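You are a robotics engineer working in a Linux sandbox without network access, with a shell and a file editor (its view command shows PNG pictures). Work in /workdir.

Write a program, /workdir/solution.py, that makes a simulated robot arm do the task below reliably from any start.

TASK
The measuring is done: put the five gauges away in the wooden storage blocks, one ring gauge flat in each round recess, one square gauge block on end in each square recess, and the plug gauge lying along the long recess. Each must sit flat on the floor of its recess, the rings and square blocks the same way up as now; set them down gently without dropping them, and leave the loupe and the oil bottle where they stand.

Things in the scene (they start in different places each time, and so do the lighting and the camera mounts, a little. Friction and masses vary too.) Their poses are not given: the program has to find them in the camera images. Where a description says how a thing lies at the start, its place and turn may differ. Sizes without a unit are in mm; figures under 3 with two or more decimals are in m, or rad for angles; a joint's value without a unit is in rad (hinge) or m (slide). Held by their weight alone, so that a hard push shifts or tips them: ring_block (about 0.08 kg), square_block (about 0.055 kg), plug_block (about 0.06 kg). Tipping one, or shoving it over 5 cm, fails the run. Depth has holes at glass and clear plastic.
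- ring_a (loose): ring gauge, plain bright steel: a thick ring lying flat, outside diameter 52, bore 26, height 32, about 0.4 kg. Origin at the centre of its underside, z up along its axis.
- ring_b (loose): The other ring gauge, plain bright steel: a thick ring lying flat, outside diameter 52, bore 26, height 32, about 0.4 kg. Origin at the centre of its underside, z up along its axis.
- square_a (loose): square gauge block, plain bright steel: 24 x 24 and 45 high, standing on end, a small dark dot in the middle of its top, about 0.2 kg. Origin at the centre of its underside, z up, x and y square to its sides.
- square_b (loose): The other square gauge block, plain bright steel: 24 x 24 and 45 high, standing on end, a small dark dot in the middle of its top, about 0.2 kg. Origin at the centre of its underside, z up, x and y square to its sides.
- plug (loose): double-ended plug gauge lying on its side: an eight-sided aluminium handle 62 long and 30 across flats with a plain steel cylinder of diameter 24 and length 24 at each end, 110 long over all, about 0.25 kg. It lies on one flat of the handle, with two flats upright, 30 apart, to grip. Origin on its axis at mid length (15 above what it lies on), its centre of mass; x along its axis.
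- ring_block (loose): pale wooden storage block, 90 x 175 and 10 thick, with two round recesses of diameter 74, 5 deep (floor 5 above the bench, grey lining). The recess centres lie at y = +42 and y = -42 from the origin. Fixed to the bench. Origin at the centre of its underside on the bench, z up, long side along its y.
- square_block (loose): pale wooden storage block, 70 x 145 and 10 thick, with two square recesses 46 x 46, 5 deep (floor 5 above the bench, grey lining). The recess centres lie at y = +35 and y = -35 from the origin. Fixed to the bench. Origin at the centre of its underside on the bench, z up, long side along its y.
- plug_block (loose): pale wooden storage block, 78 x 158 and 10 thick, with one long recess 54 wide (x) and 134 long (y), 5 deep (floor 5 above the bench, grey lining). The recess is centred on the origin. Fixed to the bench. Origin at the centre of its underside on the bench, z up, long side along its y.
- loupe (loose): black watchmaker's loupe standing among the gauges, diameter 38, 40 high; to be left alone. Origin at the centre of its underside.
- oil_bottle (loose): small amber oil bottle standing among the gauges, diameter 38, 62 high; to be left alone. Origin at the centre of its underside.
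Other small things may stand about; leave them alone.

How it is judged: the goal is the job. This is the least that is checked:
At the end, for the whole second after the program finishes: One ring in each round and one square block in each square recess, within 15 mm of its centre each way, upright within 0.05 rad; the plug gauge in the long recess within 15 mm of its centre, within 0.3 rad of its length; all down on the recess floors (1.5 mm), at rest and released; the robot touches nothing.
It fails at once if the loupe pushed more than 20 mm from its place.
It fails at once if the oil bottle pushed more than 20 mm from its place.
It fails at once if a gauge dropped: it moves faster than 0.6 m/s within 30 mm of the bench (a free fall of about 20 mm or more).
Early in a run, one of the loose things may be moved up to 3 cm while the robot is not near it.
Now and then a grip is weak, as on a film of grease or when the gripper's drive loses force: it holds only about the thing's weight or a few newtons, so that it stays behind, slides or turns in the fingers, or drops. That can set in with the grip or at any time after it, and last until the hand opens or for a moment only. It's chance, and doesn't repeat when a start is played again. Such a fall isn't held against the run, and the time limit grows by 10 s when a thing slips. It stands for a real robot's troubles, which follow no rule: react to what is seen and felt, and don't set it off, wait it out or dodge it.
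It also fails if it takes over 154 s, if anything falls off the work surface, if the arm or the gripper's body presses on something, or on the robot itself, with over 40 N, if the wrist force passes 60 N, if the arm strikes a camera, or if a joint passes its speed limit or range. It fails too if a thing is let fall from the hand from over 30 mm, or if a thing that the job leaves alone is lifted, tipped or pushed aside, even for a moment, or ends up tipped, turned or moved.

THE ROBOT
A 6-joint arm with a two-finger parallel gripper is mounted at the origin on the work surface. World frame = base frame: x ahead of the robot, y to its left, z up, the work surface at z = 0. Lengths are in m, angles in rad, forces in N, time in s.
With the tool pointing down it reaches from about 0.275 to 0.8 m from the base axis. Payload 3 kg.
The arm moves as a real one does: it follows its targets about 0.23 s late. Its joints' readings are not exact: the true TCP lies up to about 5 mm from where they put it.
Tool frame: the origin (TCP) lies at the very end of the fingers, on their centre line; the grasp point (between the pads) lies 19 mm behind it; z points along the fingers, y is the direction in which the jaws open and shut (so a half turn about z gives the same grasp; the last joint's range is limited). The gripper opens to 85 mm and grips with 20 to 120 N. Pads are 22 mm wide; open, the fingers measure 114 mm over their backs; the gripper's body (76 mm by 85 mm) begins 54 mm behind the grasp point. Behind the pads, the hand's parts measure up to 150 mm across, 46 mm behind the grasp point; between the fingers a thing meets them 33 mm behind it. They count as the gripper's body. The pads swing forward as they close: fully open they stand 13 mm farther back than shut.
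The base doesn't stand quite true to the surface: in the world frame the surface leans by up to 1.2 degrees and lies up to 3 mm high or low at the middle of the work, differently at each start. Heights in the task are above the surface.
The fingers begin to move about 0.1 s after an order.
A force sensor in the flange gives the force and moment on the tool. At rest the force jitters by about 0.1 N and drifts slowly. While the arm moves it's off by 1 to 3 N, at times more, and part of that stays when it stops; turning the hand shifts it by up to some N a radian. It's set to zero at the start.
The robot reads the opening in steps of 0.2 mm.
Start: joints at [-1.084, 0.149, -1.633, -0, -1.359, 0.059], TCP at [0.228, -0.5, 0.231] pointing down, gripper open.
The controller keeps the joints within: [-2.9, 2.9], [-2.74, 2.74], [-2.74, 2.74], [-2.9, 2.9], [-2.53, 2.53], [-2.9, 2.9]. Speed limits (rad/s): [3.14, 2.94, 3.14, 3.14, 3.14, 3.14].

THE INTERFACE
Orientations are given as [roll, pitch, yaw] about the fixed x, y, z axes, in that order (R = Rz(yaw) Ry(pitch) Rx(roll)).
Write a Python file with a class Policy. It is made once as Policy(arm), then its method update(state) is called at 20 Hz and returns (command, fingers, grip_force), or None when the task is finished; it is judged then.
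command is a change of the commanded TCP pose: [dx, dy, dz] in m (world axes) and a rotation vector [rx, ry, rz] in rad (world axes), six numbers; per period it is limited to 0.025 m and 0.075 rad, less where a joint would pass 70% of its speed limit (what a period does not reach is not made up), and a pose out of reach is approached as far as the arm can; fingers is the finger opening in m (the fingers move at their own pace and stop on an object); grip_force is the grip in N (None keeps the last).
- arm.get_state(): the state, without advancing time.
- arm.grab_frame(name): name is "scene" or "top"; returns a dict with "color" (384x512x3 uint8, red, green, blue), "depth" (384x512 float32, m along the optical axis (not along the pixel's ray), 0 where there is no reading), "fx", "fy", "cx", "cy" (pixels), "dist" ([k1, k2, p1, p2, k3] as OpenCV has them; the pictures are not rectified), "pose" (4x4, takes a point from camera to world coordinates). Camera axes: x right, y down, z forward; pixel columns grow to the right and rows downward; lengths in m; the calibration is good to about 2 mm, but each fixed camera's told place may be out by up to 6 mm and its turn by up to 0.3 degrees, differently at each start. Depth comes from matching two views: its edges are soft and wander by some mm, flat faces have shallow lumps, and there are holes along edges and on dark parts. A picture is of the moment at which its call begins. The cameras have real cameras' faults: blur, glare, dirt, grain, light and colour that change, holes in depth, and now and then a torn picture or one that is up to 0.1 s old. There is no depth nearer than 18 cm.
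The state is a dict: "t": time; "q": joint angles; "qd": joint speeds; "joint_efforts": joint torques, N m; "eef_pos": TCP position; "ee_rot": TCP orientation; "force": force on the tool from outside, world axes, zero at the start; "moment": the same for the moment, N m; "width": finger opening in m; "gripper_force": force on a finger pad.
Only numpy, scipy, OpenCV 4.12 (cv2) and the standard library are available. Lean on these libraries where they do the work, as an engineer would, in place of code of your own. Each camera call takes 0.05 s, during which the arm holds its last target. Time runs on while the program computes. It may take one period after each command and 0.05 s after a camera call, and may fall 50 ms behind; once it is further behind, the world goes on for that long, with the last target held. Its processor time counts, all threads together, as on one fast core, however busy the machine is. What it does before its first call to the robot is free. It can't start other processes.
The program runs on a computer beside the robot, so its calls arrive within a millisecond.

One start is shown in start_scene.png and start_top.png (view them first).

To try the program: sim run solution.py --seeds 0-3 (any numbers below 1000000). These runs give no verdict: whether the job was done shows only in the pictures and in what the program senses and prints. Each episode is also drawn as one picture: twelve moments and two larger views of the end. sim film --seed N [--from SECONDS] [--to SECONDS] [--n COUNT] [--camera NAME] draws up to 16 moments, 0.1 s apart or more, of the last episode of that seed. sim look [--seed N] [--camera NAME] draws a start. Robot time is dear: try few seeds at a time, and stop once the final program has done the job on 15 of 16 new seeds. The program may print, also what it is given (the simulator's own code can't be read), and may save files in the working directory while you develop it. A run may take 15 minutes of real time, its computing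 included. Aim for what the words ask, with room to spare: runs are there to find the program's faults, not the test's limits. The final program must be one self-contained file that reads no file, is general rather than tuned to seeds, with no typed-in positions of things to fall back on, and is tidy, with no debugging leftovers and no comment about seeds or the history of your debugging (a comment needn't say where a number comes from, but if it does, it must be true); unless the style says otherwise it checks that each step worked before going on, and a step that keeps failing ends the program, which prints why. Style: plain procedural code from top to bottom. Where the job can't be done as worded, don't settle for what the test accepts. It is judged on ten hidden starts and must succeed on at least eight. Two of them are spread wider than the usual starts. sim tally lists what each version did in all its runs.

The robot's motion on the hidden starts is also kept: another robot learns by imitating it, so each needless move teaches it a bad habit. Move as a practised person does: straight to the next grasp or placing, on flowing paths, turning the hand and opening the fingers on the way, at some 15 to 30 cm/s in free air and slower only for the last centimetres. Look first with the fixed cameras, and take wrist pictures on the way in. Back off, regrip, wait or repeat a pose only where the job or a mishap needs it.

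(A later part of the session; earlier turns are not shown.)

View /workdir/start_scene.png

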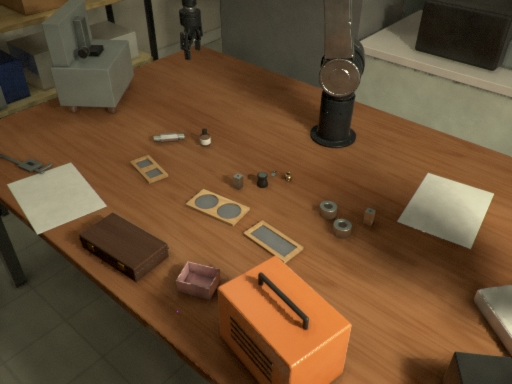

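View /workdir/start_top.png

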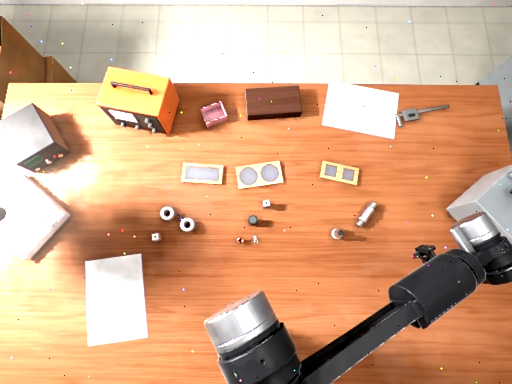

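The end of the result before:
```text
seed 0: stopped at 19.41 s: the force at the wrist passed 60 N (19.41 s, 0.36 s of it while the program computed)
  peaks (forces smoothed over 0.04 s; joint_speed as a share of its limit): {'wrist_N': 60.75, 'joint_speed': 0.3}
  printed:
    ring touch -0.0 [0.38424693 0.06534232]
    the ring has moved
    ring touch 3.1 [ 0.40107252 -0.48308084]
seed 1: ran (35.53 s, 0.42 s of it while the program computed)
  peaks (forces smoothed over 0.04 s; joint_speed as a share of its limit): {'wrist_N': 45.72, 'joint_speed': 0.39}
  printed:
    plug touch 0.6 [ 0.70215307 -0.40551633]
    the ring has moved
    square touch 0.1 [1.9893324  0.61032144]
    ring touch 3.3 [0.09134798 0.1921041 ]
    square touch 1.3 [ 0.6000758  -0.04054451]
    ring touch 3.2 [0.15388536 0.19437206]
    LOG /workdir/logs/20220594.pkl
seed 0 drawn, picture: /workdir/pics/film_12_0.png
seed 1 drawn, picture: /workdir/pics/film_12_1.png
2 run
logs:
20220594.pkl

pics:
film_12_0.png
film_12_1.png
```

```bash
cd /workdir; python3 -c "import matplotlib; print(matplotlib.__version__)"; cat > pl.py <<'E'
import pickle,sys,numpy as np
np.set_printoptions(precision=1,suppress=True,linewidth=200,floatmode='fixed')
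d=pickle.load(open(sys.argv[1],'rb'));a,b=map(float,sys.argv[2:4])
for l in d['log']:
    if a<=l['t']<=b and l['hand'] is not None:
        y=l['hand'][3];f=l['force'];fh=np.array([f[0]*np.cos(y)+f[1]*np.sin(y),-f[0]*np.sin(y)+f[1]*np.cos(y),f[2]])
        print('%.2f %-12s'%(l['t'],l['mark'][-22:]),l['hand']*[1e3,1e3,1e3,57.3],'gz%.1f'%(l['goal'][2]*1e3),'F',fh,'M',l['moment']*100,'w%.1f g%.0f'%(l['width']*1e3,l['gripper_force']),'c%.0f'%(l['out'][1]*1e3) if l['out'] else '')
E
python3 pl.py logs/20220594.pkl 0 15
```

View /workdir/pics/film_12_0.png

View /workdir/pics/film_12_1.png

```text
0.00 pick         [ 224.3 -499.7  228.4  -65.5] gz228.4 F [0.0 0.0 0.0] M [0.9 0.6 0.4] w85.4 g0 c85
0.93 pick         [ 224.3 -499.8  228.4  -65.5] gz228.6 F [-0.3 -0.0  0.1] M [ 0.5  0.3 -0.4] w85.4 g0 c85
0.97 pick         [ 224.3 -499.8  228.4  -65.5] gz229.7 F [ 0.1 -0.1 -0.3] M [-0.5 -0.8 -0.6] w85.4 g0 c85
1.02 pick         [ 224.3 -499.8  228.4  -65.5] gz232.3 F [-0.1 -0.3 -0.1] M [-0.2 -0.2 -0.8] w85.0 g0 c85
1.07 pick         [ 223.8 -499.9  228.5  -65.7] gz236.8 F [-0.2  0.0 -0.1] M [-1.6 -0.3  0.6] w85.0 g0 c85
1.12 pick         [ 222.9 -499.7  229.2  -65.7] gz243.2 F [-0.1  0.8 -0.8] M [-0.3  1.2  1.2] w85.0 g0 c85
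1.18 pick         [ 222.6 -499.5  231.1  -65.7] gz251.1 F [-1.0  0.2 -0.8] M [0.4 0.6 0.1] w85.0 g0 c85
1.23 pick         [ 222.8 -499.5  234.0  -65.6] gz259.8 F [-0.4 -0.2 -0.2] M [-0.9 -0.2 -0.4] w85.0 g0 c85
1.27 pick         [ 223.2 -499.7  237.8  -65.6] gz267.9 F [-0.4  0.6 -0.3] M [ 0.1 -0.9  2.0] w85.0 g0 c85
1.32 pick         [ 223.6 -499.8  242.6  -65.6] gz274.5 F [-0.5  0.4 -0.2] M [-0.7 -0.3  0.7] w85.0 g0 c85
1.38 pick         [ 224.3 -499.8  248.1  -65.7] gz279.3 F [-0.5  0.3 -0.1] M [-1.2  0.8  0.8] w85.0 g0 c85
1.43 pick         [ 225.7 -499.7  254.1  -66.0] gz282.1 F [-0.5  0.9 -1.1] M [0.8 1.1 0.2] w85.0 g0 c85
1.48 pick         [ 228.4 -499.3  260.7  -66.5] gz283.4 F [-0.5  0.5  0.3] M [-1.3  3.1  2.1] w85.0 g0 c85
1.52 pick         [ 232.6 -498.6  267.0  -67.3] gz283.7 F [-0.1 -0.1 -0.1] M [-0.9  2.6  1.0] w85.0 g0 c60
1.62 pick         [ 246.1 -495.9  278.6  -69.6] gz283.6 F [-0.6 -0.4  0.4] M [-0.5 -2.1 -1.0] w85.0 g0 c60
1.68 pick         [ 253.7 -494.2  282.8  -70.8] gz283.1 F [-0.9 -1.2  0.5] M [0.1 2.1 0.2] w85.0 g0 c60
1.73 pick         [ 262.3 -492.3  285.4  -72.4] gz281.7 F [-0.3 -1.6  0.4] M [-1.2  3.7  0.3] w79.5 g0 c60
1.77 pick         [ 272.5 -490.0  286.7  -74.3] gz279.0 F [-0.9 -1.8  0.2] M [ 0.6  3.7 -0.8] w72.7 g0 c60
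1.82 pick         [ 284.6 -487.3  287.1  -76.4] gz274.9 F [-0.7 -1.0  1.2] M [-1.0  2.7 -1.1] w65.7 g0 c60
1.88 pick         [ 297.9 -484.5  286.7  -78.7] gz269.4 F [-0.5 -0.5  1.3] M [-1.7  0.7 -1.2] w60.4 g0 c60
1.93 pick         [ 311.6 -481.3  285.4  -81.0] gz262.4 F [ 0.1 -0.1  1.0] M [-0.9 -1.3 -1.4] w60.0 g0 c60
1.98 pick         [ 324.9 -477.5  283.0  -83.3] gz254.4 F [ 0.2 -1.1  0.7] M [-1.0 -2.0 -2.2] w60.0 g0 c60
2.02 pick         [ 337.9 -473.5  279.4  -85.6] gz245.6 F [ 0.2 -1.2  0.3] M [ 1.2 -0.9 -0.7] w60.0 g0 c60
2.08 pick         [ 351.2 -470.2  274.6  -87.9] gz236.6 F [ 0.1 -0.8  0.3] M [ 1.3 -0.9 -2.5] w60.0 g0 c60
2.12 pick         [ 364.8 -467.4  268.7  -90.2] gz227.6 F [-0.4 -2.1  0.6] M [ 0.5 -1.1 -2.5] w60.0 g0 c60
2.17 pick         [ 378.2 -464.5  261.9  -92.5] gz218.6 F [-0.7 -0.6  0.2] M [-0.1 -1.0 -1.3] w60.0 g0 c60
2.23 pick         [ 391.4 -461.4  254.4  -94.8] gz209.6 F [-0.8 -0.2  0.3] M [-0.1 -0.0 -3.6] w60.0 g0 c60
2.27 pick         [ 404.6 -458.4  246.4  -97.0] gz200.6 F [ 0.4 -1.2  1.2] M [-1.3 -0.0 -3.1] w60.0 g0 c60
2.33 pick         [ 417.8 -455.4  238.1  -99.3] gz191.6 F [ 0.9 -1.9  0.5] M [-0.5 -0.4 -3.0] w60.0 g0 c60
2.38 pick         [ 431.0 -452.5  229.6 -101.6] gz182.6 F [ 0.2 -2.3  0.9] M [-0.6 -0.2 -2.8] w60.0 g0 c60
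2.42 pick         [ 444.2 -449.5  221.0 -103.8] gz173.6 F [ 1.7 -2.3  0.1] M [-0.5  0.1 -2.7] w60.0 g0 c60
2.48 pick         [ 457.4 -446.6  212.3 -106.1] gz164.6 F [ 1.2 -2.3 -0.3] M [-0.1 -0.3 -3.4] w60.0 g0 c60
2.52 pick         [ 470.5 -443.6  203.6 -108.4] gz155.6 F [ 0.8 -3.2  0.9] M [-0.2  0.6 -2.8] w60.0 g0 c60
2.58 pick         [ 483.7 -440.7  194.8 -110.6] gz146.6 F [ 0.4 -3.2 -0.1] M [ 0.5  1.0 -4.4] w60.0 g0 c60
2.62 pick         [ 496.5 -437.8  185.9 -112.7] gz137.6 F [ 1.0 -3.2  1.2] M [ 0.2 -0.1 -4.8] w60.0 g0 c60
2.67 pick         [ 508.6 -435.0  176.8 -114.7] gz128.6 F [ 1.2 -1.9  0.9] M [ 0.4 -3.9 -4.2] w60.0 g0 c60
2.73 pick         [ 519.4 -432.4  167.7 -116.5] gz119.6 F [ 2.8 -2.1  0.3] M [ 0.9 -4.1 -4.9] w60.0 g0 c60
2.77 pick         [ 528.6 -430.1  158.4 -117.9] gz110.6 F [ 1.9 -3.1  1.1] M [ 1.0 -5.8 -4.3] w60.0 g0 c60
2.83 pick         [ 535.8 -428.2  149.1 -119.1] gz101.6 F [ 1.8 -2.4  0.8] M [ 0.5 -4.1 -3.5] w60.0 g0 c60
2.88 pick         [ 541.0 -426.8  139.7 -119.9] gz92.6 F [ 1.1 -3.0 -0.0] M [ 0.5 -3.7 -3.4] w60.0 g0 c60
2.92 pick         [ 544.8 -425.8  130.6 -120.6] gz83.6 F [ 2.1 -3.6 -0.1] M [ 2.7  0.8 -4.4] w60.0 g0 c60
2.98 pick         [ 548.5 -425.9  122.5 -121.0] gz74.6 F [ 2.3 -3.9 -0.4] M [ 2.9  0.9 -4.1] w60.0 g0 c60
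3.02 pick         [ 551.8 -426.8  114.7 -121.4] gz65.6 F [ 2.2 -1.8  1.4] M [-1.6 -2.8 -2.8] w60.0 g0 c60
3.08 pick         [ 553.7 -427.2  105.7 -121.6] gz56.6 F [ 2.7 -2.8  0.6] M [-1.4 -1.5 -4.1] w60.0 g0 c60
3.12 pick         [ 554.0 -426.9   95.6 -121.7] gz47.6 F [ 2.3 -2.7  0.9] M [ 1.0 -1.5 -3.2] w60.0 g0 c60
3.17 pick         [ 553.7 -426.3   85.0 -121.9] gz38.8 F [ 2.4 -2.7  0.6] M [-1.0  1.5 -3.6] w60.0 g0 c60
3.23 pick         [ 553.3 -425.8   74.5 -121.9] gz30.7 F [ 1.5 -2.6 -0.4] M [ 1.6  1.0 -3.0] w60.0 g0 c60
3.27 pick         [ 553.0 -425.4   64.5 -122.0] gz23.7 F [ 1.7 -2.7 -0.3] M [ 0.5  1.9 -4.1] w60.0 g0 c60
3.33 pick         [ 552.9 -425.0   55.0 -122.0] gz18.1 F [ 2.1 -3.6 -0.1] M [ 0.4  1.8 -4.1] w60.0 g0 c60
3.38 pick         [ 553.0 -424.5   46.0 -122.1] gz13.9 F [ 2.4 -3.2 -0.2] M [ 0.2 -0.4 -3.6] w60.0 g0 c60
3.42 pick         [ 553.0 -424.2   37.9 -122.1] gz11.1 F [ 1.2 -3.1 -0.2] M [ 2.6 -0.2 -4.8] w60.0 g0 c60
3.48 pick         [ 552.9 -424.0   30.8 -122.1] gz9.6 F [ 1.5 -2.6 -0.1] M [-0.3  0.6 -4.7] w60.0 g0 c60
3.52 pick         [ 552.8 -423.8   24.8 -122.1] gz9.1 F [ 2.1 -3.2 -0.3] M [ 0.6 -0.3 -3.6] w60.0 g0 c60
3.58 pick         [ 552.7 -423.6   20.1 -122.1] gz9.0 F [ 2.0 -2.8 -0.1] M [-0.4  1.1 -4.0] w60.0 g0 c60
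3.62 pick         [ 552.7 -423.5   16.6 -122.1] gz9.0 F [ 2.4 -2.6 -0.9] M [ 0.2 -0.0 -3.2] w60.0 g0 c60
3.67 pick         [ 552.8 -423.5   14.3 -122.1] gz9.0 F [ 2.6 -3.3 -0.3] M [ 0.4  0.5 -3.7] w60.0 g0 c60
3.73 pick         [ 552.9 -423.5   12.8 -122.1] gz9.0 F [ 1.7 -3.0 -0.6] M [-0.2  0.8 -3.4] w60.0 g0 c0
3.77 pick         [ 553.0 -423.5   11.9 -122.1] gz9.0 F [ 1.8 -3.4 -0.3] M [ 2.0 -0.6 -4.3] w60.0 g0 c0
3.83 pick         [ 553.1 -423.6   11.3 -122.1] gz9.0 F [ 1.8 -3.5 -0.8] M [ 0.7  0.3 -4.8] w60.0 g0 c0
3.88 pick         [ 553.2 -423.6   10.9 -122.1] gz9.0 F [ 1.6 -3.8 -0.2] M [-0.7  1.1 -3.8] w54.1 g0 c0
3.92 pick         [ 553.2 -423.6   10.7 -122.1] gz9.0 F [ 2.2 -3.1  0.3] M [ 0.5 -0.0 -4.2] w46.9 g0 c0
3.98 pick         [ 553.4 -423.7   10.5 -122.1] gz9.0 F [ 2.1 -2.2  0.7] M [-12.0 -19.7  -3.9] w39.2 g0 c0
4.03 pick         [ 553.4 -423.7   10.5 -122.1] gz9.0 F [ 2.8 -2.6  0.6] M [ -9.5 -15.0  -6.1] w31.8 g0 c0
4.08 pick         [ 553.7 -423.9   10.7 -122.1] gz9.0 F [ 2.2 -1.4 14.3] M [-23.8 -23.9  -4.4] w28.6 g63 c0
4.12 pick         [ 553.7 -423.9   10.7 -122.1] gz9.0 F [ 2.2 -3.0 16.6] M [-0.3 -2.2 -4.9] w28.6 g63 c0
4.17 pick         [ 553.7 -423.9   10.7 -122.1] gz9.0 F [ 2.0 -2.8 17.0] M [-2.6 -0.4 -4.7] w28.6 g63 c0
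4.22 pick         [ 553.7 -423.9   10.7 -122.1] gz9.0 F [ 2.0 -2.9 16.8] M [-2.8  0.6 -4.7] w28.6 g63 c0
4.28 pick         [ 553.7 -423.8   10.7 -122.1] gz9.0 F [ 2.1 -3.1 16.8] M [-2.0 -1.4 -5.1] w28.6 g63 c0
4.33 pick         [ 553.7 -423.8   10.7 -122.1] gz9.0 F [ 2.1 -3.0 16.9] M [-1.2  0.3 -3.4] w28.6 g63 c0
4.38 pick         [ 553.7 -423.9   10.7 -122.1] gz9.0 F [ 1.8 -2.9 17.0] M [-3.3 -1.4 -5.6] w28.6 g63 c0
4.42 pick         [ 553.7 -423.8   10.7 -122.1] gz9.0 F [ 2.2 -2.7 17.1] M [-3.2  0.9 -4.2] w28.6 g63 c0
4.47 pick         [ 553.7 -423.9   10.7 -122.1] gz9.0 F [ 2.0 -2.9 17.1] M [-3.0 -0.3 -4.7] w28.6 g63 c0
4.53 place        [ 553.7 -423.8   10.7 -122.1] gz9.0 F [ 1.7 -2.9 17.0] M [-3.3 -1.2 -3.9] w28.6 g63 c0
4.58 place        [ 553.7 -423.8   10.7 -122.1] gz9.2 F [ 1.8 -2.6 17.1] M [-2.4 -1.2 -4.8] w28.6 g63 c0
4.62 place        [ 553.7 -423.8   10.7 -122.1] gz10.3 F [ 2.1 -2.9 17.0] M [-3.5 -0.0 -4.9] w28.6 g63 c0
4.67 place        [ 553.7 -423.9   10.7 -122.1] gz12.9 F [ 2.3 -3.0 16.8] M [-2.6  0.6 -4.2] w28.6 g63 c0
4.72 place        [ 553.7 -423.9   10.7 -122.1] gz17.4 F [ 2.1 -2.9 17.0] M [-3.1  0.8 -4.1] w28.6 g63 c0
4.78 place        [ 553.7 -423.9   10.7 -122.1] gz23.7 F [ 1.8 -3.2 17.2] M [-3.1  0.1 -4.2] w28.6 g63 c0
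4.83 place        [ 553.7 -423.9   10.7 -122.1] gz31.1 F [ 1.8 -3.0 16.9] M [-2.2  1.5 -4.4] w28.6 g63 c0
4.88 place        [ 553.4 -423.6   10.8 -122.1] gz38.0 F [ 2.2 -2.4 -0.6] M [ -9.2 -10.0  -3.1] w28.6 g61 c0
4.92 place        [ 552.4 -422.6   12.1 -122.1] gz43.3 F [ 3.0 -3.0 -4.0] M [-4.9 -1.6 -2.7] w28.6 g61 c0
4.97 place        [ 551.5 -420.7   15.7 -122.0] gz46.8 F [ 3.4 -3.2 -3.5] M [-2.3  3.2 -3.2] w28.6 g61 c0
5.03 place        [ 552.3 -418.4   21.8 -121.8] gz48.5 F [ 3.3 -3.5 -3.7] M [-4.3  6.6 -3.7] w28.6 g61 c0
5.08 place        [ 554.8 -415.2   29.1 -121.3] gz49.0 F [ 3.7 -3.4 -2.8] M [-10.0   2.6  -3.2] w28.6 g61 c0
5.12 place        [ 558.0 -410.1   35.8 -120.6] gz49.0 F [ 3.4 -1.9 -1.5] M [-10.6   0.2  -2.9] w28.6 g61 c0
5.17 place        [ 561.3 -402.6   40.9 -119.7] gz49.0 F [ 4.1 -2.6 -2.0] M [-8.8  2.0 -3.6] w28.6 g61 c0
5.22 place        [ 565.0 -392.9   44.3 -118.7] gz49.0 F [ 2.2 -3.0 -2.0] M [-4.6  1.1 -3.2] w28.6 g61 c0
5.28 place        [ 568.7 -381.8   46.3 -117.5] gz49.0 F [ 2.6 -1.7 -2.5] M [-3.8 -1.5 -2.7] w28.6 g61 c0
5.33 place        [ 572.3 -370.1   47.5 -116.2] gz49.0 F [ 3.0 -3.5 -2.0] M [-2.0 -0.2 -4.6] w28.6 g61 c0
5.38 place        [ 575.9 -357.9   48.1 -114.9] gz49.0 F [ 2.7 -2.8 -3.7] M [-0.6 -0.5 -2.9] w28.6 g61 c0
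5.42 place        [ 579.5 -345.4   48.6 -113.6] gz49.0 F [ 2.5 -2.9 -3.7] M [ 0.1 -0.1 -4.1] w28.6 g61 c0
5.47 place        [ 583.2 -332.8   48.8 -112.2] gz49.0 F [ 2.0 -3.2 -3.1] M [ 2.2  3.5 -2.5] w28.6 g61 c0
5.53 place        [ 587.5 -320.3   49.0 -110.8] gz49.0 F [ 1.8 -2.1 -2.0] M [-0.2  1.1 -3.7] w28.6 g61 c0
5.58 place        [ 592.1 -307.8   49.2 -109.4] gz49.0 F [ 1.8 -2.0 -2.5] M [-0.5 -0.6 -3.7] w28.6 g61 c0
5.62 place        [ 596.5 -295.3   49.3 -108.0] gz49.0 F [ 1.4 -3.2 -2.5] M [ 0.6 -0.9 -3.2] w28.6 g61 c0
5.67 place        [ 600.9 -282.6   49.4 -106.6] gz49.0 F [ 0.6 -2.3 -2.6] M [ 0.7 -0.7 -4.3] w28.6 g61 c0
5.72 place        [ 605.3 -270.0   49.5 -105.2] gz49.0 F [ 1.0 -2.6 -2.7] M [-0.9  0.4 -3.3] w28.6 g61 c0
5.78 place        [ 609.8 -257.3   49.5 -103.8] gz49.0 F [ 0.6 -2.8 -3.0] M [ 0.5 -1.8 -2.4] w28.6 g61 c0
5.83 place        [ 614.2 -244.7   49.6 -102.3] gz48.9 F [ 1.4 -2.4 -2.8] M [ 0.5 -1.4 -2.2] w28.6 g61 c0
5.88 place        [ 618.6 -232.0   49.6 -100.9] gz48.5 F [ 1.0 -2.3 -2.7] M [ 0.9 -2.4 -3.0] w28.6 g61 c0
5.92 place        [ 623.1 -219.3   49.6  -99.5] gz47.4 F [ 0.5 -3.0 -3.8] M [ 1.4 -1.0 -2.4] w28.6 g61 c0
5.97 place        [ 627.4 -206.7   49.7  -98.1] gz45.6 F [ 1.6 -3.4 -2.9] M [ 1.5 -3.7 -3.3] w28.6 g61 c0
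6.03 place        [ 631.4 -194.0   49.7  -96.7] gz43.0 F [ 1.3 -1.3 -2.6] M [ 0.8 -3.5 -2.2] w28.6 g61 c0
6.08 place        [ 635.2 -181.8   49.7  -95.3] gz39.5 F [ 1.2 -1.5 -1.6] M [ 4.6 -1.7 -1.8] w28.6 g61 c0
6.12 place        [ 638.7 -170.5   49.7  -94.1] gz35.6 F [-0.5 -1.5 -2.3] M [ 6.3 -2.5 -1.3] w28.6 g61 c0
6.17 place        [ 641.6 -160.5   48.7  -93.0] gz31.6 F [-0.2 -1.9 -1.7] M [10.0 -3.2 -2.3] w28.6 g61 c0
6.22 place        [ 644.4 -152.4   46.3  -92.1] gz27.9 F [-1.3 -1.7 -2.0] M [11.2 -1.5 -1.4] w28.6 g61 c0
6.28 place        [ 647.0 -146.5   43.0  -91.4] gz25.0 F [-0.1 -1.5 -2.2] M [ 9.9 -3.3 -1.8] w28.6 g61 c0
6.33 place        [ 649.2 -142.4   39.2  -90.9] gz22.8 F [-0.2 -1.4 -2.9] M [ 7.6 -4.5 -3.1] w28.6 g61 c0
6.38 place        [ 650.5 -139.8   35.2  -90.6] gz21.0 F [-0.2 -2.0 -2.7] M [ 5.7 -4.3 -1.6] w28.6 g61 c0
6.42 place        [ 651.3 -138.2   31.4  -90.4] gz19.6 F [-0.7 -0.6 -2.6] M [ 4.0 -2.6 -2.5] w28.6 g61 c0
6.47 place        [ 651.8 -137.3   28.0  -90.2] gz18.7 F [ 0.5 -0.2 -3.3] M [ 3.1 -2.2 -0.2] w28.6 g61 c0
6.53 place        [ 652.1 -136.8   25.4  -90.2] gz17.9 F [ 0.9 -0.9 -2.7] M [ 1.8 -1.1 -2.2] w28.6 g61 c0
6.58 place        [ 652.5 -136.5   23.3  -90.1] gz17.2 F [-0.2 -1.7 -2.5] M [ 2.4 -1.6 -1.2] w28.6 g61 c0
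6.62 place        [ 652.8 -136.3   21.7  -90.1] gz16.4 F [ 0.1 -1.0 -2.2] M [ 0.3 -0.9 -2.0] w28.6 g61 c0
6.67 place        [ 653.1 -136.2   20.5  -90.1] gz15.7 F [ 0.5 -1.5 -2.5] M [ 0.2 -1.3 -2.0] w28.6 g61 c0
6.72 place        [ 653.4 -136.1   19.5  -90.1] gz14.9 F [ 0.9 -1.4 -2.0] M [ 1.3 -1.1 -1.6] w28.6 g61 c0
6.78 place        [ 653.7 -136.0   18.7  -90.0] gz14.2 F [ 0.4 -1.5 -2.3] M [ 0.1 -0.5 -2.2] w28.6 g61 c0
6.83 place        [ 653.9 -135.9   17.9  -90.0] gz13.4 F [-0.0 -1.5 -2.2] M [ 1.4 -1.6 -2.2] w28.6 g61 c0
6.88 place        [ 654.1 -135.8   17.1  -90.0] gz12.7 F [-0.0 -1.3 -2.5] M [ 0.2 -0.1 -2.0] w28.6 g61 c0
6.92 place        [ 654.2 -135.8   16.4  -90.0] gz11.9 F [ 0.0 -1.1 -2.6] M [ 0.2 -2.0 -1.4] w28.6 g61 c0
6.97 place        [ 654.4 -135.7   15.7  -90.0] gz11.2 F [ 0.2 -1.4 -2.1] M [ 0.4 -0.8 -1.8] w28.6 g61 c0
7.03 place        [ 654.5 -135.7   15.0  -90.0] gz10.4 F [ 0.4 -1.3 -2.1] M [-0.1  0.1 -1.1] w28.6 g61 c0
7.08 place        [ 654.7 -135.7   14.6  -90.0] gz14.6 F [ 0.8 -2.2  8.5] M [-3.2 17.7 -0.9] w28.6 g62 c0
7.12 place        [ 654.7 -135.7   14.2  -90.0] gz14.6 F [ 0.6 -3.9  8.7] M [ 0.6 47.3 -1.0] w28.6 g63 c0
7.17 place        [ 654.7 -135.6   13.9  -90.0] gz14.6 F [ 0.5 -3.8  7.8] M [-0.3 44.6 -2.1] w28.6 g64 c0
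7.22 place        [ 654.7 -135.6   13.9  -90.0] gz14.6 F [ 0.8 -3.7  7.3] M [-0.5 44.3 -2.8] w28.6 g64 c46
7.28 place        [ 654.7 -135.6   13.9  -90.0] gz14.6 F [ 0.9 -3.8  7.1] M [-0.6 45.4 -1.5] w28.6 g64 c46
7.33 place        [ 654.7 -135.6   13.9  -90.0] gz14.6 F [ 0.8 -3.7  7.2] M [-0.5 44.5 -1.6] w28.6 g64 c46
7.38 place        [ 654.7 -135.7   13.9  -90.0] gz14.6 F [ 0.9 -1.1  1.4] M [-2.9 -2.3 -1.9] w34.6 g0 c46
7.42 place        [ 654.7 -135.6   13.8  -90.0] gz14.6 F [ 1.0 -1.7  0.5] M [-1.3 -1.5 -2.2] w41.8 g0 c46
7.47 place        [ 654.7 -135.6   13.8  -90.0] gz14.6 F [ 0.6 -1.6  0.4] M [-0.8  0.3 -1.5] w45.8 g0 c46
7.53 place        [ 654.7 -135.6   13.8  -90.0] gz14.6 F [ 0.4 -1.9 -0.1] M [-0.3  0.3 -2.8] w46.0 g0 c46
7.58 place        [ 654.7 -135.6   13.8  -90.0] gz14.6 F [ 0.6 -1.6  0.2] M [-0.3  0.4 -2.5] w46.0 g0 c46
7.62 pick         [ 654.7 -135.6   13.8  -90.0] gz14.6 F [ 0.1 -1.3  0.0] M [-0.8 -1.1 -2.4] w46.0 g0 c46
7.67 pick         [ 654.7 -135.6   13.8  -90.0] gz14.7 F [ 0.5 -1.6  0.2] M [-0.5  0.6 -1.8] w46.0 g0 c46
7.72 pick         [ 654.7 -135.6   13.8  -90.0] gz15.8 F [ 0.6 -1.3  0.1] M [-0.7 -0.4 -1.4] w46.0 g0 c46
7.78 pick         [ 654.7 -135.6   13.8  -90.0] gz18.5 F [ 0.4 -1.4  0.3] M [ 0.5 -0.5 -2.9] w46.0 g0 c46
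7.83 pick         [ 654.7 -135.6   13.8  -90.0] gz23.0 F [ 0.3 -1.3  0.5] M [-0.6  1.1 -2.0] w46.0 g0 c46
7.88 pick         [ 654.4 -135.6   13.8  -90.0] gz29.3 F [ 0.6 -0.8 -0.0] M [-0.2 -2.5 -2.0] w46.0 g0 c46
7.92 pick         [ 653.4 -135.4   14.5  -90.0] gz37.2 F [ 1.1 -1.7 -0.4] M [-0.6 -0.5 -1.6] w46.0 g0 c46
7.97 pick         [ 652.4 -135.3   16.7  -90.0] gz46.1 F [ 0.5 -0.6 -0.3] M [ 0.2 -1.2 -1.7] w46.0 g0 c46
8.03 pick         [ 651.8 -135.2   20.7  -90.0] gz54.7 F [-0.2 -2.0 -0.9] M [ 0.6  0.8 -2.3] w46.0 g0 c46
8.07 pick         [ 651.9 -135.2   26.8  -89.9] gz62.2 F [-0.6 -1.9 -0.4] M [ 1.3 -2.2 -2.9] w46.0 g0 c46
8.12 pick         [ 652.2 -135.3   34.4  -89.8] gz68.1 F [ 0.4 -0.3 -0.6] M [ 0.7 -3.2 -1.6] w46.0 g0 c46
8.18 pick         [ 652.0 -135.2   42.5  -89.5] gz72.0 F [ 0.4 -1.7 -0.2] M [ 0.2  0.7 -1.8] w46.0 g0 c46
8.22 pick         [ 652.2 -135.3   51.7  -88.9] gz74.2 F [ 0.1 -1.2 -0.2] M [ 0.1 -3.1 -1.9] w46.0 g0 c46
8.28 pick         [ 651.4 -135.5   60.5  -88.1] gz74.9 F [ 0.2 -0.6  0.8] M [ 3.4 -9.3 -1.8] w46.0 g0 c54
8.32 pick         [ 647.2 -137.1   67.2  -86.9] gz75.0 F [-0.9 -0.2  0.8] M [ 3.7 -7.9 -0.3] w46.0 g0 c54
8.47 pick         [ 621.8 -146.7   76.6  -83.2] gz75.0 F [ 0.2 -0.8 -0.5] M [-2.3  5.4 -0.8] w53.8 g0 c54
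8.53 pick         [ 614.4 -149.5   78.2  -82.1] gz75.0 F [-0.5 -0.8 -0.4] M [ 2.3 -0.1 -0.3] w54.1 g0 c54
8.57 pick         [ 607.3 -152.8   79.2  -80.7] gz75.0 F [-0.1  0.5 -0.6] M [ 3.1 -5.8 -1.3] w54.1 g0 c54
8.62 pick         [ 598.8 -156.9   79.5  -79.1] gz75.0 F [-0.7  1.1  0.5] M [ 2.3 -6.8 -1.3] w54.1 g0 c54
8.68 pick         [ 588.1 -161.9   79.4  -77.2] gz75.0 F [ 0.1 -0.0 -0.8] M [ 2.6 -5.8 -0.5] w54.1 g0 c54
8.72 pick         [ 575.7 -167.6   79.4  -75.2] gz75.0 F [-0.1  0.7 -0.8] M [ 2.5 -4.3 -0.6] w54.1 g0 c54
8.78 pick         [ 562.2 -173.9   79.6  -72.9] gz75.0 F [ 0.1  0.3 -0.4] M [ 2.0 -2.4  0.6] w54.1 g0 c54
8.82 pick         [ 548.1 -180.5   79.8  -70.6] gz74.9 F [ 0.8 -0.1 -0.2] M [ 1.0 -0.9 -1.3] w54.1 g0 c54
8.88 pick         [ 533.7 -187.3   80.0  -68.2] gz74.4 F [ 0.3  0.1 -0.1] M [-0.5 -0.2  1.0] w54.1 g0 c54
8.93 pick         [ 519.7 -193.8   80.3  -66.0] gz73.0 F [-0.6 -0.3 -0.8] M [-1.7  1.6  1.7] w54.1 g0 c54
8.97 pick         [ 506.7 -199.8   80.4  -63.9] gz70.3 F [-0.5 -0.6 -0.2] M [-1.3  2.5  1.0] w54.1 g0 c54
9.03 pick         [ 495.7 -204.8   80.2  -62.2] gz66.2 F [ 0.4 -0.5 -0.5] M [-2.5  5.2  1.0] w54.1 g0 c54
9.07 pick         [ 486.8 -208.9   79.5  -60.8] gz60.6 F [ 0.1 -0.7 -0.2] M [-1.7  5.8  1.4] w54.1 g0 c54
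9.12 pick         [ 480.1 -212.0   78.0  -59.7] gz53.6 F [-0.8 -0.1  0.9] M [-1.9  4.1  1.1] w54.1 g0 c54
9.18 pick         [ 475.4 -214.3   75.4  -58.9] gz45.6 F [-0.2  0.9  0.5] M [-1.9  2.2  2.4] w54.1 g0 c54
9.22 pick         [ 472.2 -215.8   71.7  -58.3] gz37.4 F [-0.3  1.8 -0.3] M [1.6 1.1 1.4] w54.1 g0 c54
9.28 pick         [ 470.6 -217.3   68.0  -57.9] gz30.0 F [-1.1  0.9  0.1] M [1.0 0.9 0.5] w54.1 g0 c54
9.32 pick         [ 469.6 -218.7   62.9  -57.7] gz23.9 F [-0.6  0.8  1.5] M [-0.3 -1.5  2.2] w54.1 g0 c54
9.38 pick         [ 468.3 -219.7   55.9  -57.5] gz19.1 F [ 0.6 -0.1  0.5] M [ 0.6 -1.6 -0.0] w54.1 g0 c54
9.43 pick         [ 466.5 -220.2   47.7  -57.5] gz15.9 F [-0.4  0.8 -0.0] M [ 1.0 -1.3  2.1] w54.1 g0 c54
9.47 pick         [ 464.7 -220.8   39.6  -57.4] gz14.0 F [-0.2  0.7 -0.1] M [-0.4 -0.8  2.7] w54.1 g0 c54
9.53 pick         [ 463.0 -221.3   32.3  -57.4] gz13.2 F [-0.8  0.5 -0.7] M [ 0.1 -0.5  0.9] w54.1 g0 c54
9.57 pick         [ 461.9 -221.6   26.5  -57.4] gz13.0 F [-0.9  1.7  0.5] M [-0.2 -1.9  3.7] w54.1 g0 c54
9.62 pick         [ 461.1 -221.8   22.1  -57.4] gz13.0 F [0.2 0.8 0.4] M [-0.7 -1.4  2.1] w54.1 g0 c54
9.68 pick         [ 460.7 -222.0   19.1  -57.4] gz13.0 F [-0.2  1.7 -0.5] M [ 0.6 -0.2  1.5] w54.1 g0 c54
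9.72 pick         [ 460.5 -222.2   17.2  -57.4] gz13.0 F [0.0 1.1 0.1] M [-1.2 -1.2  2.4] w54.1 g0 c0
9.78 pick         [ 460.4 -222.4   16.1  -57.4] gz13.0 F [-0.8  0.2  0.6] M [-1.1 -1.0 -0.2] w54.1 g0 c0
9.82 pick         [ 460.4 -222.6   15.4  -57.4] gz13.0 F [-0.5  0.5  0.3] M [ 0.7 -0.6  0.9] w54.1 g0 c0
9.88 pick         [ 460.5 -222.7   15.0  -57.4] gz13.0 F [-0.6  0.6  0.0] M [ 0.5 -1.6 -0.0] w48.1 g0 c0
9.93 pick         [ 460.5 -222.7   14.7  -57.4] gz13.0 F [-0.7  0.4  0.1] M [ 1.2 -0.5 -0.6] w40.7 g0 c0
9.97 pick         [ 460.4 -222.8   14.5  -57.4] gz13.0 F [-0.6  0.6 -0.4] M [ 1.2 -1.1  0.8] w33.3 g0 c0
10.03 pick         [ 460.4 -222.8   14.3  -57.4] gz13.0 F [-0.4  0.4 -0.2] M [-0.1 -2.1  0.3] w25.7 g0 c0
10.07 pick         [ 460.6 -222.9   14.4  -57.4] gz13.0 F [-1.4  2.6 15.7] M [ 39.0 -15.2   0.6] w23.3 g60 c0
10.12 pick         [ 460.5 -222.9   14.4  -57.4] gz13.0 F [-2.6  2.8 18.2] M [50.4 -8.9 -0.1] w23.3 g60 c0
10.18 pick         [ 460.6 -222.9   14.4  -57.4] gz13.0 F [-2.5  2.8 18.1] M [ 53.2 -10.3  -0.2] w23.3 g60 c0
10.22 pick         [ 460.6 -222.9   14.4  -57.4] gz13.0 F [-2.4  2.8 17.9] M [52.4 -9.0  0.1] w23.3 g60 c0
10.28 pick         [ 460.5 -222.9   14.4  -57.4] gz13.0 F [-2.5  2.8 17.5] M [51.0 -9.5 -0.7] w23.3 g60 c0
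10.32 pick         [ 460.5 -222.9   14.4  -57.4] gz13.0 F [-2.5  2.8 18.1] M [52.3 -9.8 -0.4] w23.3 g60 c0
10.38 pick         [ 460.5 -222.9   14.4  -57.4] gz13.0 F [-2.6  2.9 17.9] M [51.7 -8.9  0.4] w23.3 g60 c0
10.43 pick         [ 460.5 -222.9   14.4  -57.4] gz13.0 F [-2.6  3.0 18.1] M [52.0 -9.8 -0.1] w23.3 g60 c0
10.47 pick         [ 460.5 -222.9   14.4  -57.4] gz13.0 F [-2.4  2.7 17.8] M [51.8 -9.6 -0.2] w23.3 g60 c0
10.53 place        [ 460.5 -222.9   14.4  -57.4] gz13.0 F [-2.7  2.4 17.9] M [52.2 -9.4  0.8] w23.3 g60 c0
10.57 place        [ 460.6 -222.9   14.4  -57.4] gz13.2 F [-2.4  2.6 18.1] M [51.4 -8.0  1.2] w23.3 g60 c0
10.62 place        [ 460.6 -222.9   14.4  -57.4] gz14.3 F [-2.4  2.7 17.9] M [ 50.5 -10.8   0.3] w23.3 g60 c0
10.68 place        [ 460.5 -222.9   14.4  -57.4] gz16.9 F [-2.4  2.8 17.9] M [50.3 -9.8  0.3] w23.3 g60 c0
10.72 place        [ 460.6 -222.9   14.4  -57.4] gz21.4 F [-2.2  2.7 17.6] M [51.1 -9.6  0.8] w23.3 g60 c0
10.78 place        [ 460.5 -222.9   14.4  -57.4] gz27.8 F [-2.1  2.8 17.7] M [52.6 -9.4 -0.5] w23.3 g60 c0
10.82 place        [ 460.5 -222.9   14.4  -57.4] gz35.7 F [-2.0  2.9 14.9] M [ 45.5 -19.6   0.7] w23.3 g60 c0
10.88 place        [ 459.9 -222.7   15.0  -57.4] gz44.5 F [ 0.4  1.7 -2.3] M [-1.8 -9.1  2.4] w23.3 g58 c0
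10.93 place        [ 458.3 -222.1   17.4  -57.4] gz53.5 F [ 0.5  1.1 -3.1] M [ 2.1 -4.2  1.6] w23.3 g58 c0
10.97 place        [ 456.4 -221.3   22.2  -57.6] gz62.5 F [ 0.1  1.5 -1.7] M [ 0.6 -2.9  2.1] w23.3 g58 c0
11.03 place        [ 455.5 -220.0   29.0  -58.1] gz71.5 F [ 0.2 -0.3 -2.6] M [-6.0  2.3  1.9] w23.3 g58 c0
11.07 place        [ 456.2 -216.5   37.3  -58.6] gz80.4 F [-0.0 -0.6 -1.2] M [-7.7  1.2  2.1] w23.3 g58 c0
11.12 place        [ 457.9 -210.9   46.3  -59.1] gz88.6 F [ 0.9  0.4 -2.4] M [-5.8 -0.2  1.2] w23.3 g58 c0
11.18 place        [ 460.2 -203.4   55.4  -59.8] gz95.3 F [ 0.3 -0.1 -1.5] M [-4.9 -1.2  1.6] w23.3 g58 c0
11.22 place        [ 462.7 -194.3   64.5  -60.5] gz100.3 F [ 0.1  0.1 -1.7] M [-3.6 -0.8  0.4] w23.3 g58 c0
11.28 place        [ 465.3 -183.9   73.1  -61.3] gz103.3 F [-0.2  0.5 -1.4] M [-2.4 -0.8  0.8] w23.3 g58 c0
11.32 place        [ 468.1 -172.6   81.1  -62.2] gz104.7 F [-0.9  0.6 -1.4] M [ 0.1 -1.5  0.1] w23.3 g58 c0
11.38 place        [ 471.0 -160.7   88.0  -63.1] gz105.0 F [-0.1  1.1 -1.0] M [ 2.2 -0.1  1.2] w23.3 g58 c0
11.43 place        [ 473.9 -148.4   93.8  -64.1] gz105.0 F [ 0.3  0.3 -2.2] M [ 1.2 -0.3 -0.7] w23.3 g58 c0
11.47 place        [ 476.9 -135.8   98.3  -65.1] gz105.0 F [ 1.0  0.4 -2.2] M [ 1.2 -0.1 -0.1] w23.3 g58 c0
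11.53 place        [ 479.8 -123.0  101.5  -66.1] gz105.0 F [ 1.0  0.1 -1.8] M [ 1.2 -2.4  0.1] w23.3 g58 c0
11.57 place        [ 482.3 -110.0  103.5  -67.1] gz105.0 F [ 0.3 -0.2 -1.6] M [ 1.5 -2.2 -0.3] w23.3 g58 c0
11.62 place        [484.3 -96.9 104.6 -68.1] gz105.0 F [ 0.6 -0.2 -1.8] M [ 1.8 -1.2  1.0] w23.3 g58 c0
11.68 place        [486.4 -83.8 105.2 -69.1] gz105.0 F [ 0.6 -0.3 -2.1] M [ 3.4 -3.0 -0.0] w23.3 g58 c0
11.72 place        [488.1 -70.6 105.2 -70.1] gz105.0 F [ 0.8 -0.5 -1.7] M [ 3.7 -1.4  0.8] w23.3 g58 c0
11.78 place        [489.5 -57.4 105.2 -71.2] gz105.0 F [ 0.3 -0.4 -1.8] M [ 1.8 -1.5 -1.4] w23.3 g58 c0
11.82 place        [490.6 -44.2 105.2 -72.2] gz105.0 F [-0.0  0.1 -1.4] M [ 0.9 -1.2 -0.0] w23.3 g58 c0
11.88 place        [491.9 -31.1 105.6 -73.2] gz105.0 F [-0.4 -0.8 -1.2] M [2.2 1.5 0.1] w23.3 g58 c0
11.93 place        [494.0 -18.0 106.4 -74.2] gz105.0 F [ 0.5 -0.3 -0.8] M [ 2.7  1.5 -0.0] w23.3 g58 c0
11.97 place        [496.6  -4.9 107.1 -75.3] gz105.0 F [ 1.5 -0.9 -1.0] M [ 1.9 -0.2 -1.4] w23.3 g58 c0
12.03 place        [499.2   8.2 107.5 -76.3] gz105.0 F [ 0.8  0.2 -1.3] M [ 2.2 -0.6 -1.1] w23.3 g58 c0
12.07 place        [501.6  21.6 107.6 -77.4] gz105.0 F [-0.3  0.3 -2.8] M [ 2.2 -0.7 -0.2] w23.3 g58 c0
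12.12 place        [503.9  35.0 107.7 -78.4] gz105.0 F [ 0.3 -0.0 -2.4] M [ 2.7  0.1 -2.3] w23.3 g58 c0
12.18 place        [506.2  48.3 107.7 -79.5] gz105.0 F [-0.2 -1.4 -1.6] M [ 2.5 -0.5 -0.6] w23.3 g58 c0
12.22 place        [508.5  61.6 107.7 -80.5] gz105.0 F [-0.6 -1.5 -0.1] M [ 1.3 -0.0 -2.0] w23.3 g58 c0
12.28 place        [510.9  74.8 107.8 -81.6] gz104.7 F [-0.1 -0.9 -1.9] M [ 2.1 -0.6 -1.5] w23.3 g58 c0
12.32 place        [513.2  88.1 107.9 -82.6] gz103.7 F [ 1.1 -0.3 -2.0] M [ 2.6  0.4 -1.1] w23.3 g58 c0
12.38 place        [515.6 101.4 107.9 -83.6] gz101.6 F [ 0.9 -1.4 -1.9] M [ 2.8 -0.9 -1.2] w23.3 g58 c0
12.43 place        [518.0 114.7 107.8 -84.7] gz98.1 F [ 0.8 -1.4 -0.4] M [ 2.0  0.7 -2.7] w23.3 g58 c0
12.47 place        [520.4 128.0 107.3 -85.7] gz93.1 F [ 0.4 -1.6 -1.5] M [ 1.8 -0.4 -1.7] w23.3 g58 c0
12.53 place        [522.8 141.4 106.1 -86.8] gz86.7 F [ 0.4 -1.4 -0.6] M [ 3.1 -1.4 -2.8] w23.3 g58 c0
12.57 place        [524.8 154.4 104.1 -87.8] gz79.1 F [-0.2 -1.1 -0.4] M [ 5.8 -1.7 -2.0] w23.3 g58 c0
12.62 place        [526.1 166.6 101.0 -88.7] gz70.6 F [-0.1 -0.9 -1.1] M [ 7.6 -2.5 -1.2] w23.3 g58 c0
12.68 place        [527.1 177.8  96.6 -89.5] gz61.6 F [-0.4 -1.3  0.2] M [ 7.3  1.6 -1.8] w23.3 g58 c0
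12.72 place        [528.7 187.9  91.0 -90.3] gz52.9 F [ 0.6 -1.8 -0.2] M [ 8.3 -1.4 -2.1] w23.3 g58 c0
12.78 place        [530.1 196.2  84.3 -90.8] gz45.1 F [-0.0 -1.3 -0.8] M [10.2 -3.5 -2.0] w23.3 g58 c0
12.82 place        [531.0 202.5  76.9 -91.3] gz38.3 F [-0.3 -1.2 -0.7] M [ 9.2 -2.4 -1.8] w23.3 g58 c0
12.88 place        [531.4 207.1  69.0 -91.6] gz33.0 F [ 0.4 -1.3 -1.5] M [ 6.0 -0.7 -2.0] w23.3 g58 c0
12.93 place        [531.8 210.9  60.9 -91.9] gz29.0 F [ 0.2 -1.0 -0.7] M [ 4.3  0.1 -3.7] w23.3 g58 c0
12.97 place        [532.1 213.9  53.1 -92.1] gz26.0 F [ 0.6 -0.9 -1.3] M [ 4.2  0.5 -2.6] w23.3 g58 c0
13.03 place        [532.3 216.2  46.2 -92.2] gz24.0 F [-0.1 -2.3 -1.3] M [ 2.8 -0.8 -2.0] w23.3 g58 c0
13.07 place        [532.6 217.9  40.4 -92.3] gz22.9 F [-0.4 -1.9 -1.9] M [ 3.6 -0.8 -2.1] w23.3 g58 c0
13.12 place        [532.8 219.2  35.7 -92.3] gz22.1 F [ 0.2 -1.3 -1.4] M [ 2.1  0.1 -1.9] w23.3 g58 c0
13.18 place        [533.0 220.2  32.1 -92.3] gz21.3 F [ 0.1 -1.9 -1.7] M [ 2.7 -0.6 -2.6] w23.3 g58 c0
13.22 place        [533.3 221.0  29.4 -92.3] gz20.6 F [ 0.3 -1.2 -1.8] M [ 2.0 -1.1 -2.6] w23.3 g58 c0
13.28 place        [533.5 221.6  27.5 -92.3] gz19.8 F [ 0.1 -1.3 -1.6] M [ 1.9 -1.5 -1.7] w23.3 g58 c0
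13.32 place        [533.7 222.1  26.0 -92.3] gz19.1 F [ 0.1 -1.0 -1.8] M [ 2.2  0.3 -1.2] w23.3 g58 c0
13.38 place        [533.9 222.5  24.8 -92.3] gz18.3 F [ 0.3 -1.3 -1.2] M [ 1.7 -0.3 -2.4] w23.3 g58 c0
13.43 place        [534.1 222.8  23.8 -92.3] gz17.6 F [ 0.7 -1.2 -1.6] M [ 1.1 -0.2 -1.7] w23.3 g58 c0
13.47 place        [534.3 223.0  22.9 -92.4] gz16.8 F [ 0.3 -1.7 -1.0] M [ 0.5 -1.1 -2.0] w23.3 g58 c0
13.53 place        [534.4 223.2  22.1 -92.4] gz16.1 F [ 0.3 -1.2 -1.6] M [ 1.8  0.0 -0.6] w23.3 g58 c0
13.57 place        [534.5 223.3  21.3 -92.4] gz15.3 F [ 0.7 -1.8 -1.5] M [ 1.2 -1.3 -1.4] w23.3 g58 c0
13.62 place        [534.6 223.5  20.5 -92.4] gz14.6 F [ 0.5 -1.2 -1.6] M [ 1.5  0.6 -2.5] w23.3 g58 c0
13.68 place        [534.7 223.5  19.7 -92.4] gz13.8 F [ 0.7 -1.5 -1.3] M [ 1.0  0.5 -2.5] w23.3 g58 c0
13.72 place        [534.6 223.5  18.8 -92.4] gz13.1 F [-0.0 -1.7 -2.0] M [ 1.9 -1.8 -1.9] w23.3 g58 c0
13.78 place        [534.5 223.5  18.1 -92.4] gz18.1 F [ 0.0 -2.6 20.3] M [-3.2 33.4 -3.0] w23.3 g61 c0
13.82 place        [534.5 223.5  18.0 -92.4] gz18.1 F [-0.2 -3.7 23.6] M [-4.9 53.6 -3.1] w23.3 g61 c0
13.88 place        [534.5 223.5  18.0 -92.3] gz18.1 F [ 0.2 -3.4 24.1] M [-2.5 55.5 -3.2] w23.3 g61 c0
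13.93 place        [534.5 223.5  18.0 -92.4] gz18.1 F [-0.3 -3.6 23.7] M [-2.3 54.5 -4.1] w23.3 g61 c40
13.97 place        [534.5 223.5  18.0 -92.4] gz18.1 F [ 0.3 -3.0 24.0] M [-3.2 56.1 -3.6] w23.3 g61 c40
14.03 place        [534.6 223.5  18.0 -92.4] gz18.1 F [ 0.3 -3.1 23.7] M [-3.0 55.6 -3.2] w23.3 g61 c40
14.07 place        [534.3 223.4  17.7 -92.4] gz18.1 F [-0.6 -1.0  0.7] M [ 1.2 -2.7 -1.6] w29.3 g0 c40
14.12 place        [534.1 223.3  17.6 -92.4] gz18.1 F [-0.0 -0.9  0.6] M [ 0.2 -2.5 -1.9] w36.7 g0 c40
14.18 place        [534.0 223.2  17.5 -92.4] gz18.1 F [ 0.2 -1.1  0.5] M [ 0.1  0.0 -1.6] w39.9 g0 c40
14.22 place        [533.8 223.1  17.3 -92.4] gz18.1 F [ 0.1 -1.0  0.3] M [-0.1 -0.7 -2.5] w40.1 g0 c40
14.28 place        [533.7 223.1  17.2 -92.4] gz18.1 F [ 0.0 -1.4  0.2] M [ 0.5 -1.0 -1.6] w40.1 g0 c40
14.32 pick         [533.6 223.0  17.1 -92.4] gz18.1 F [ 0.1 -1.4  0.3] M [ 0.4  0.7 -3.0] w40.1 g0 c40
14.38 pick         [533.4 222.9  17.0 -92.4] gz18.3 F [ 0.2 -1.8  0.3] M [ 1.4  0.3 -2.7] w40.1 g0 c40
14.43 pick         [533.4 222.9  17.0 -92.4] gz19.3 F [ 0.4 -1.3 -0.1] M [-0.6 -1.0 -1.7] w40.1 g0 c40
14.47 pick         [533.0 222.7  16.9 -92.4] gz22.0 F [ 0.1 -1.8 -0.2] M [ 1.3 -0.5 -2.2] w40.1 g0 c40
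14.53 pick         [532.5 222.5  16.9 -92.4] gz26.5 F [ 0.1 -2.0 -0.1] M [ 2.0 -0.6 -2.5] w40.1 g0 c40
14.57 pick         [532.0 222.2  17.1 -92.4] gz32.8 F [-0.1 -1.4 -0.4] M [-0.0 -0.5 -1.6] w40.1 g0 c40
14.62 pick         [531.4 222.0  18.4 -92.4] gz40.8 F [-0.1 -1.2 -0.6] M [ 1.0 -2.3 -1.6] w40.1 g0 c40
14.68 pick         [530.8 221.8  21.0 -92.3] gz49.6 F [ 0.2 -0.8 -0.9] M [ 0.5 -3.4 -1.1] w40.1 g0 c40
14.72 pick         [530.0 221.4  24.9 -92.3] gz58.3 F [ 0.6 -1.4 -0.5] M [ 1.5 -1.9 -0.7] w40.1 g0 c40
14.78 pick         [529.0 221.0  30.1 -92.3] gz66.1 F [ 0.3 -0.9 -1.2] M [ 1.4 -1.5 -1.9] w40.1 g0 c40
14.82 pick         [528.0 220.7  36.4 -92.4] gz72.2 F [ 1.2 -1.1 -0.3] M [-2.3 -0.9 -2.6] w40.1 g0 c40
14.88 pick         [527.3 221.4  44.1 -92.4] gz76.5 F [ 1.0 -0.9  0.0] M [-1.8 -2.8 -2.2] w40.1 g0 c40
14.93 pick         [526.3 223.0  52.3 -92.4] gz78.9 F [ 1.7 -1.5 -0.7] M [-5.3 -2.7 -1.1] w40.1 g0 c40
14.97 pick         [525.2 226.2  61.4 -92.3] gz79.9 F [ 1.0 -0.1  0.3] M [ 0.2 -6.7 -0.6] w40.1 g0 c82
Traceback (most recent call last):
  File "<string>", line 1, in <module>
    import matplotlib; print(matplotlib.__version__)
    ^^^^^^^^^^^^^^^^^
ModuleNotFoundError: No module named 'matplotlib'
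```

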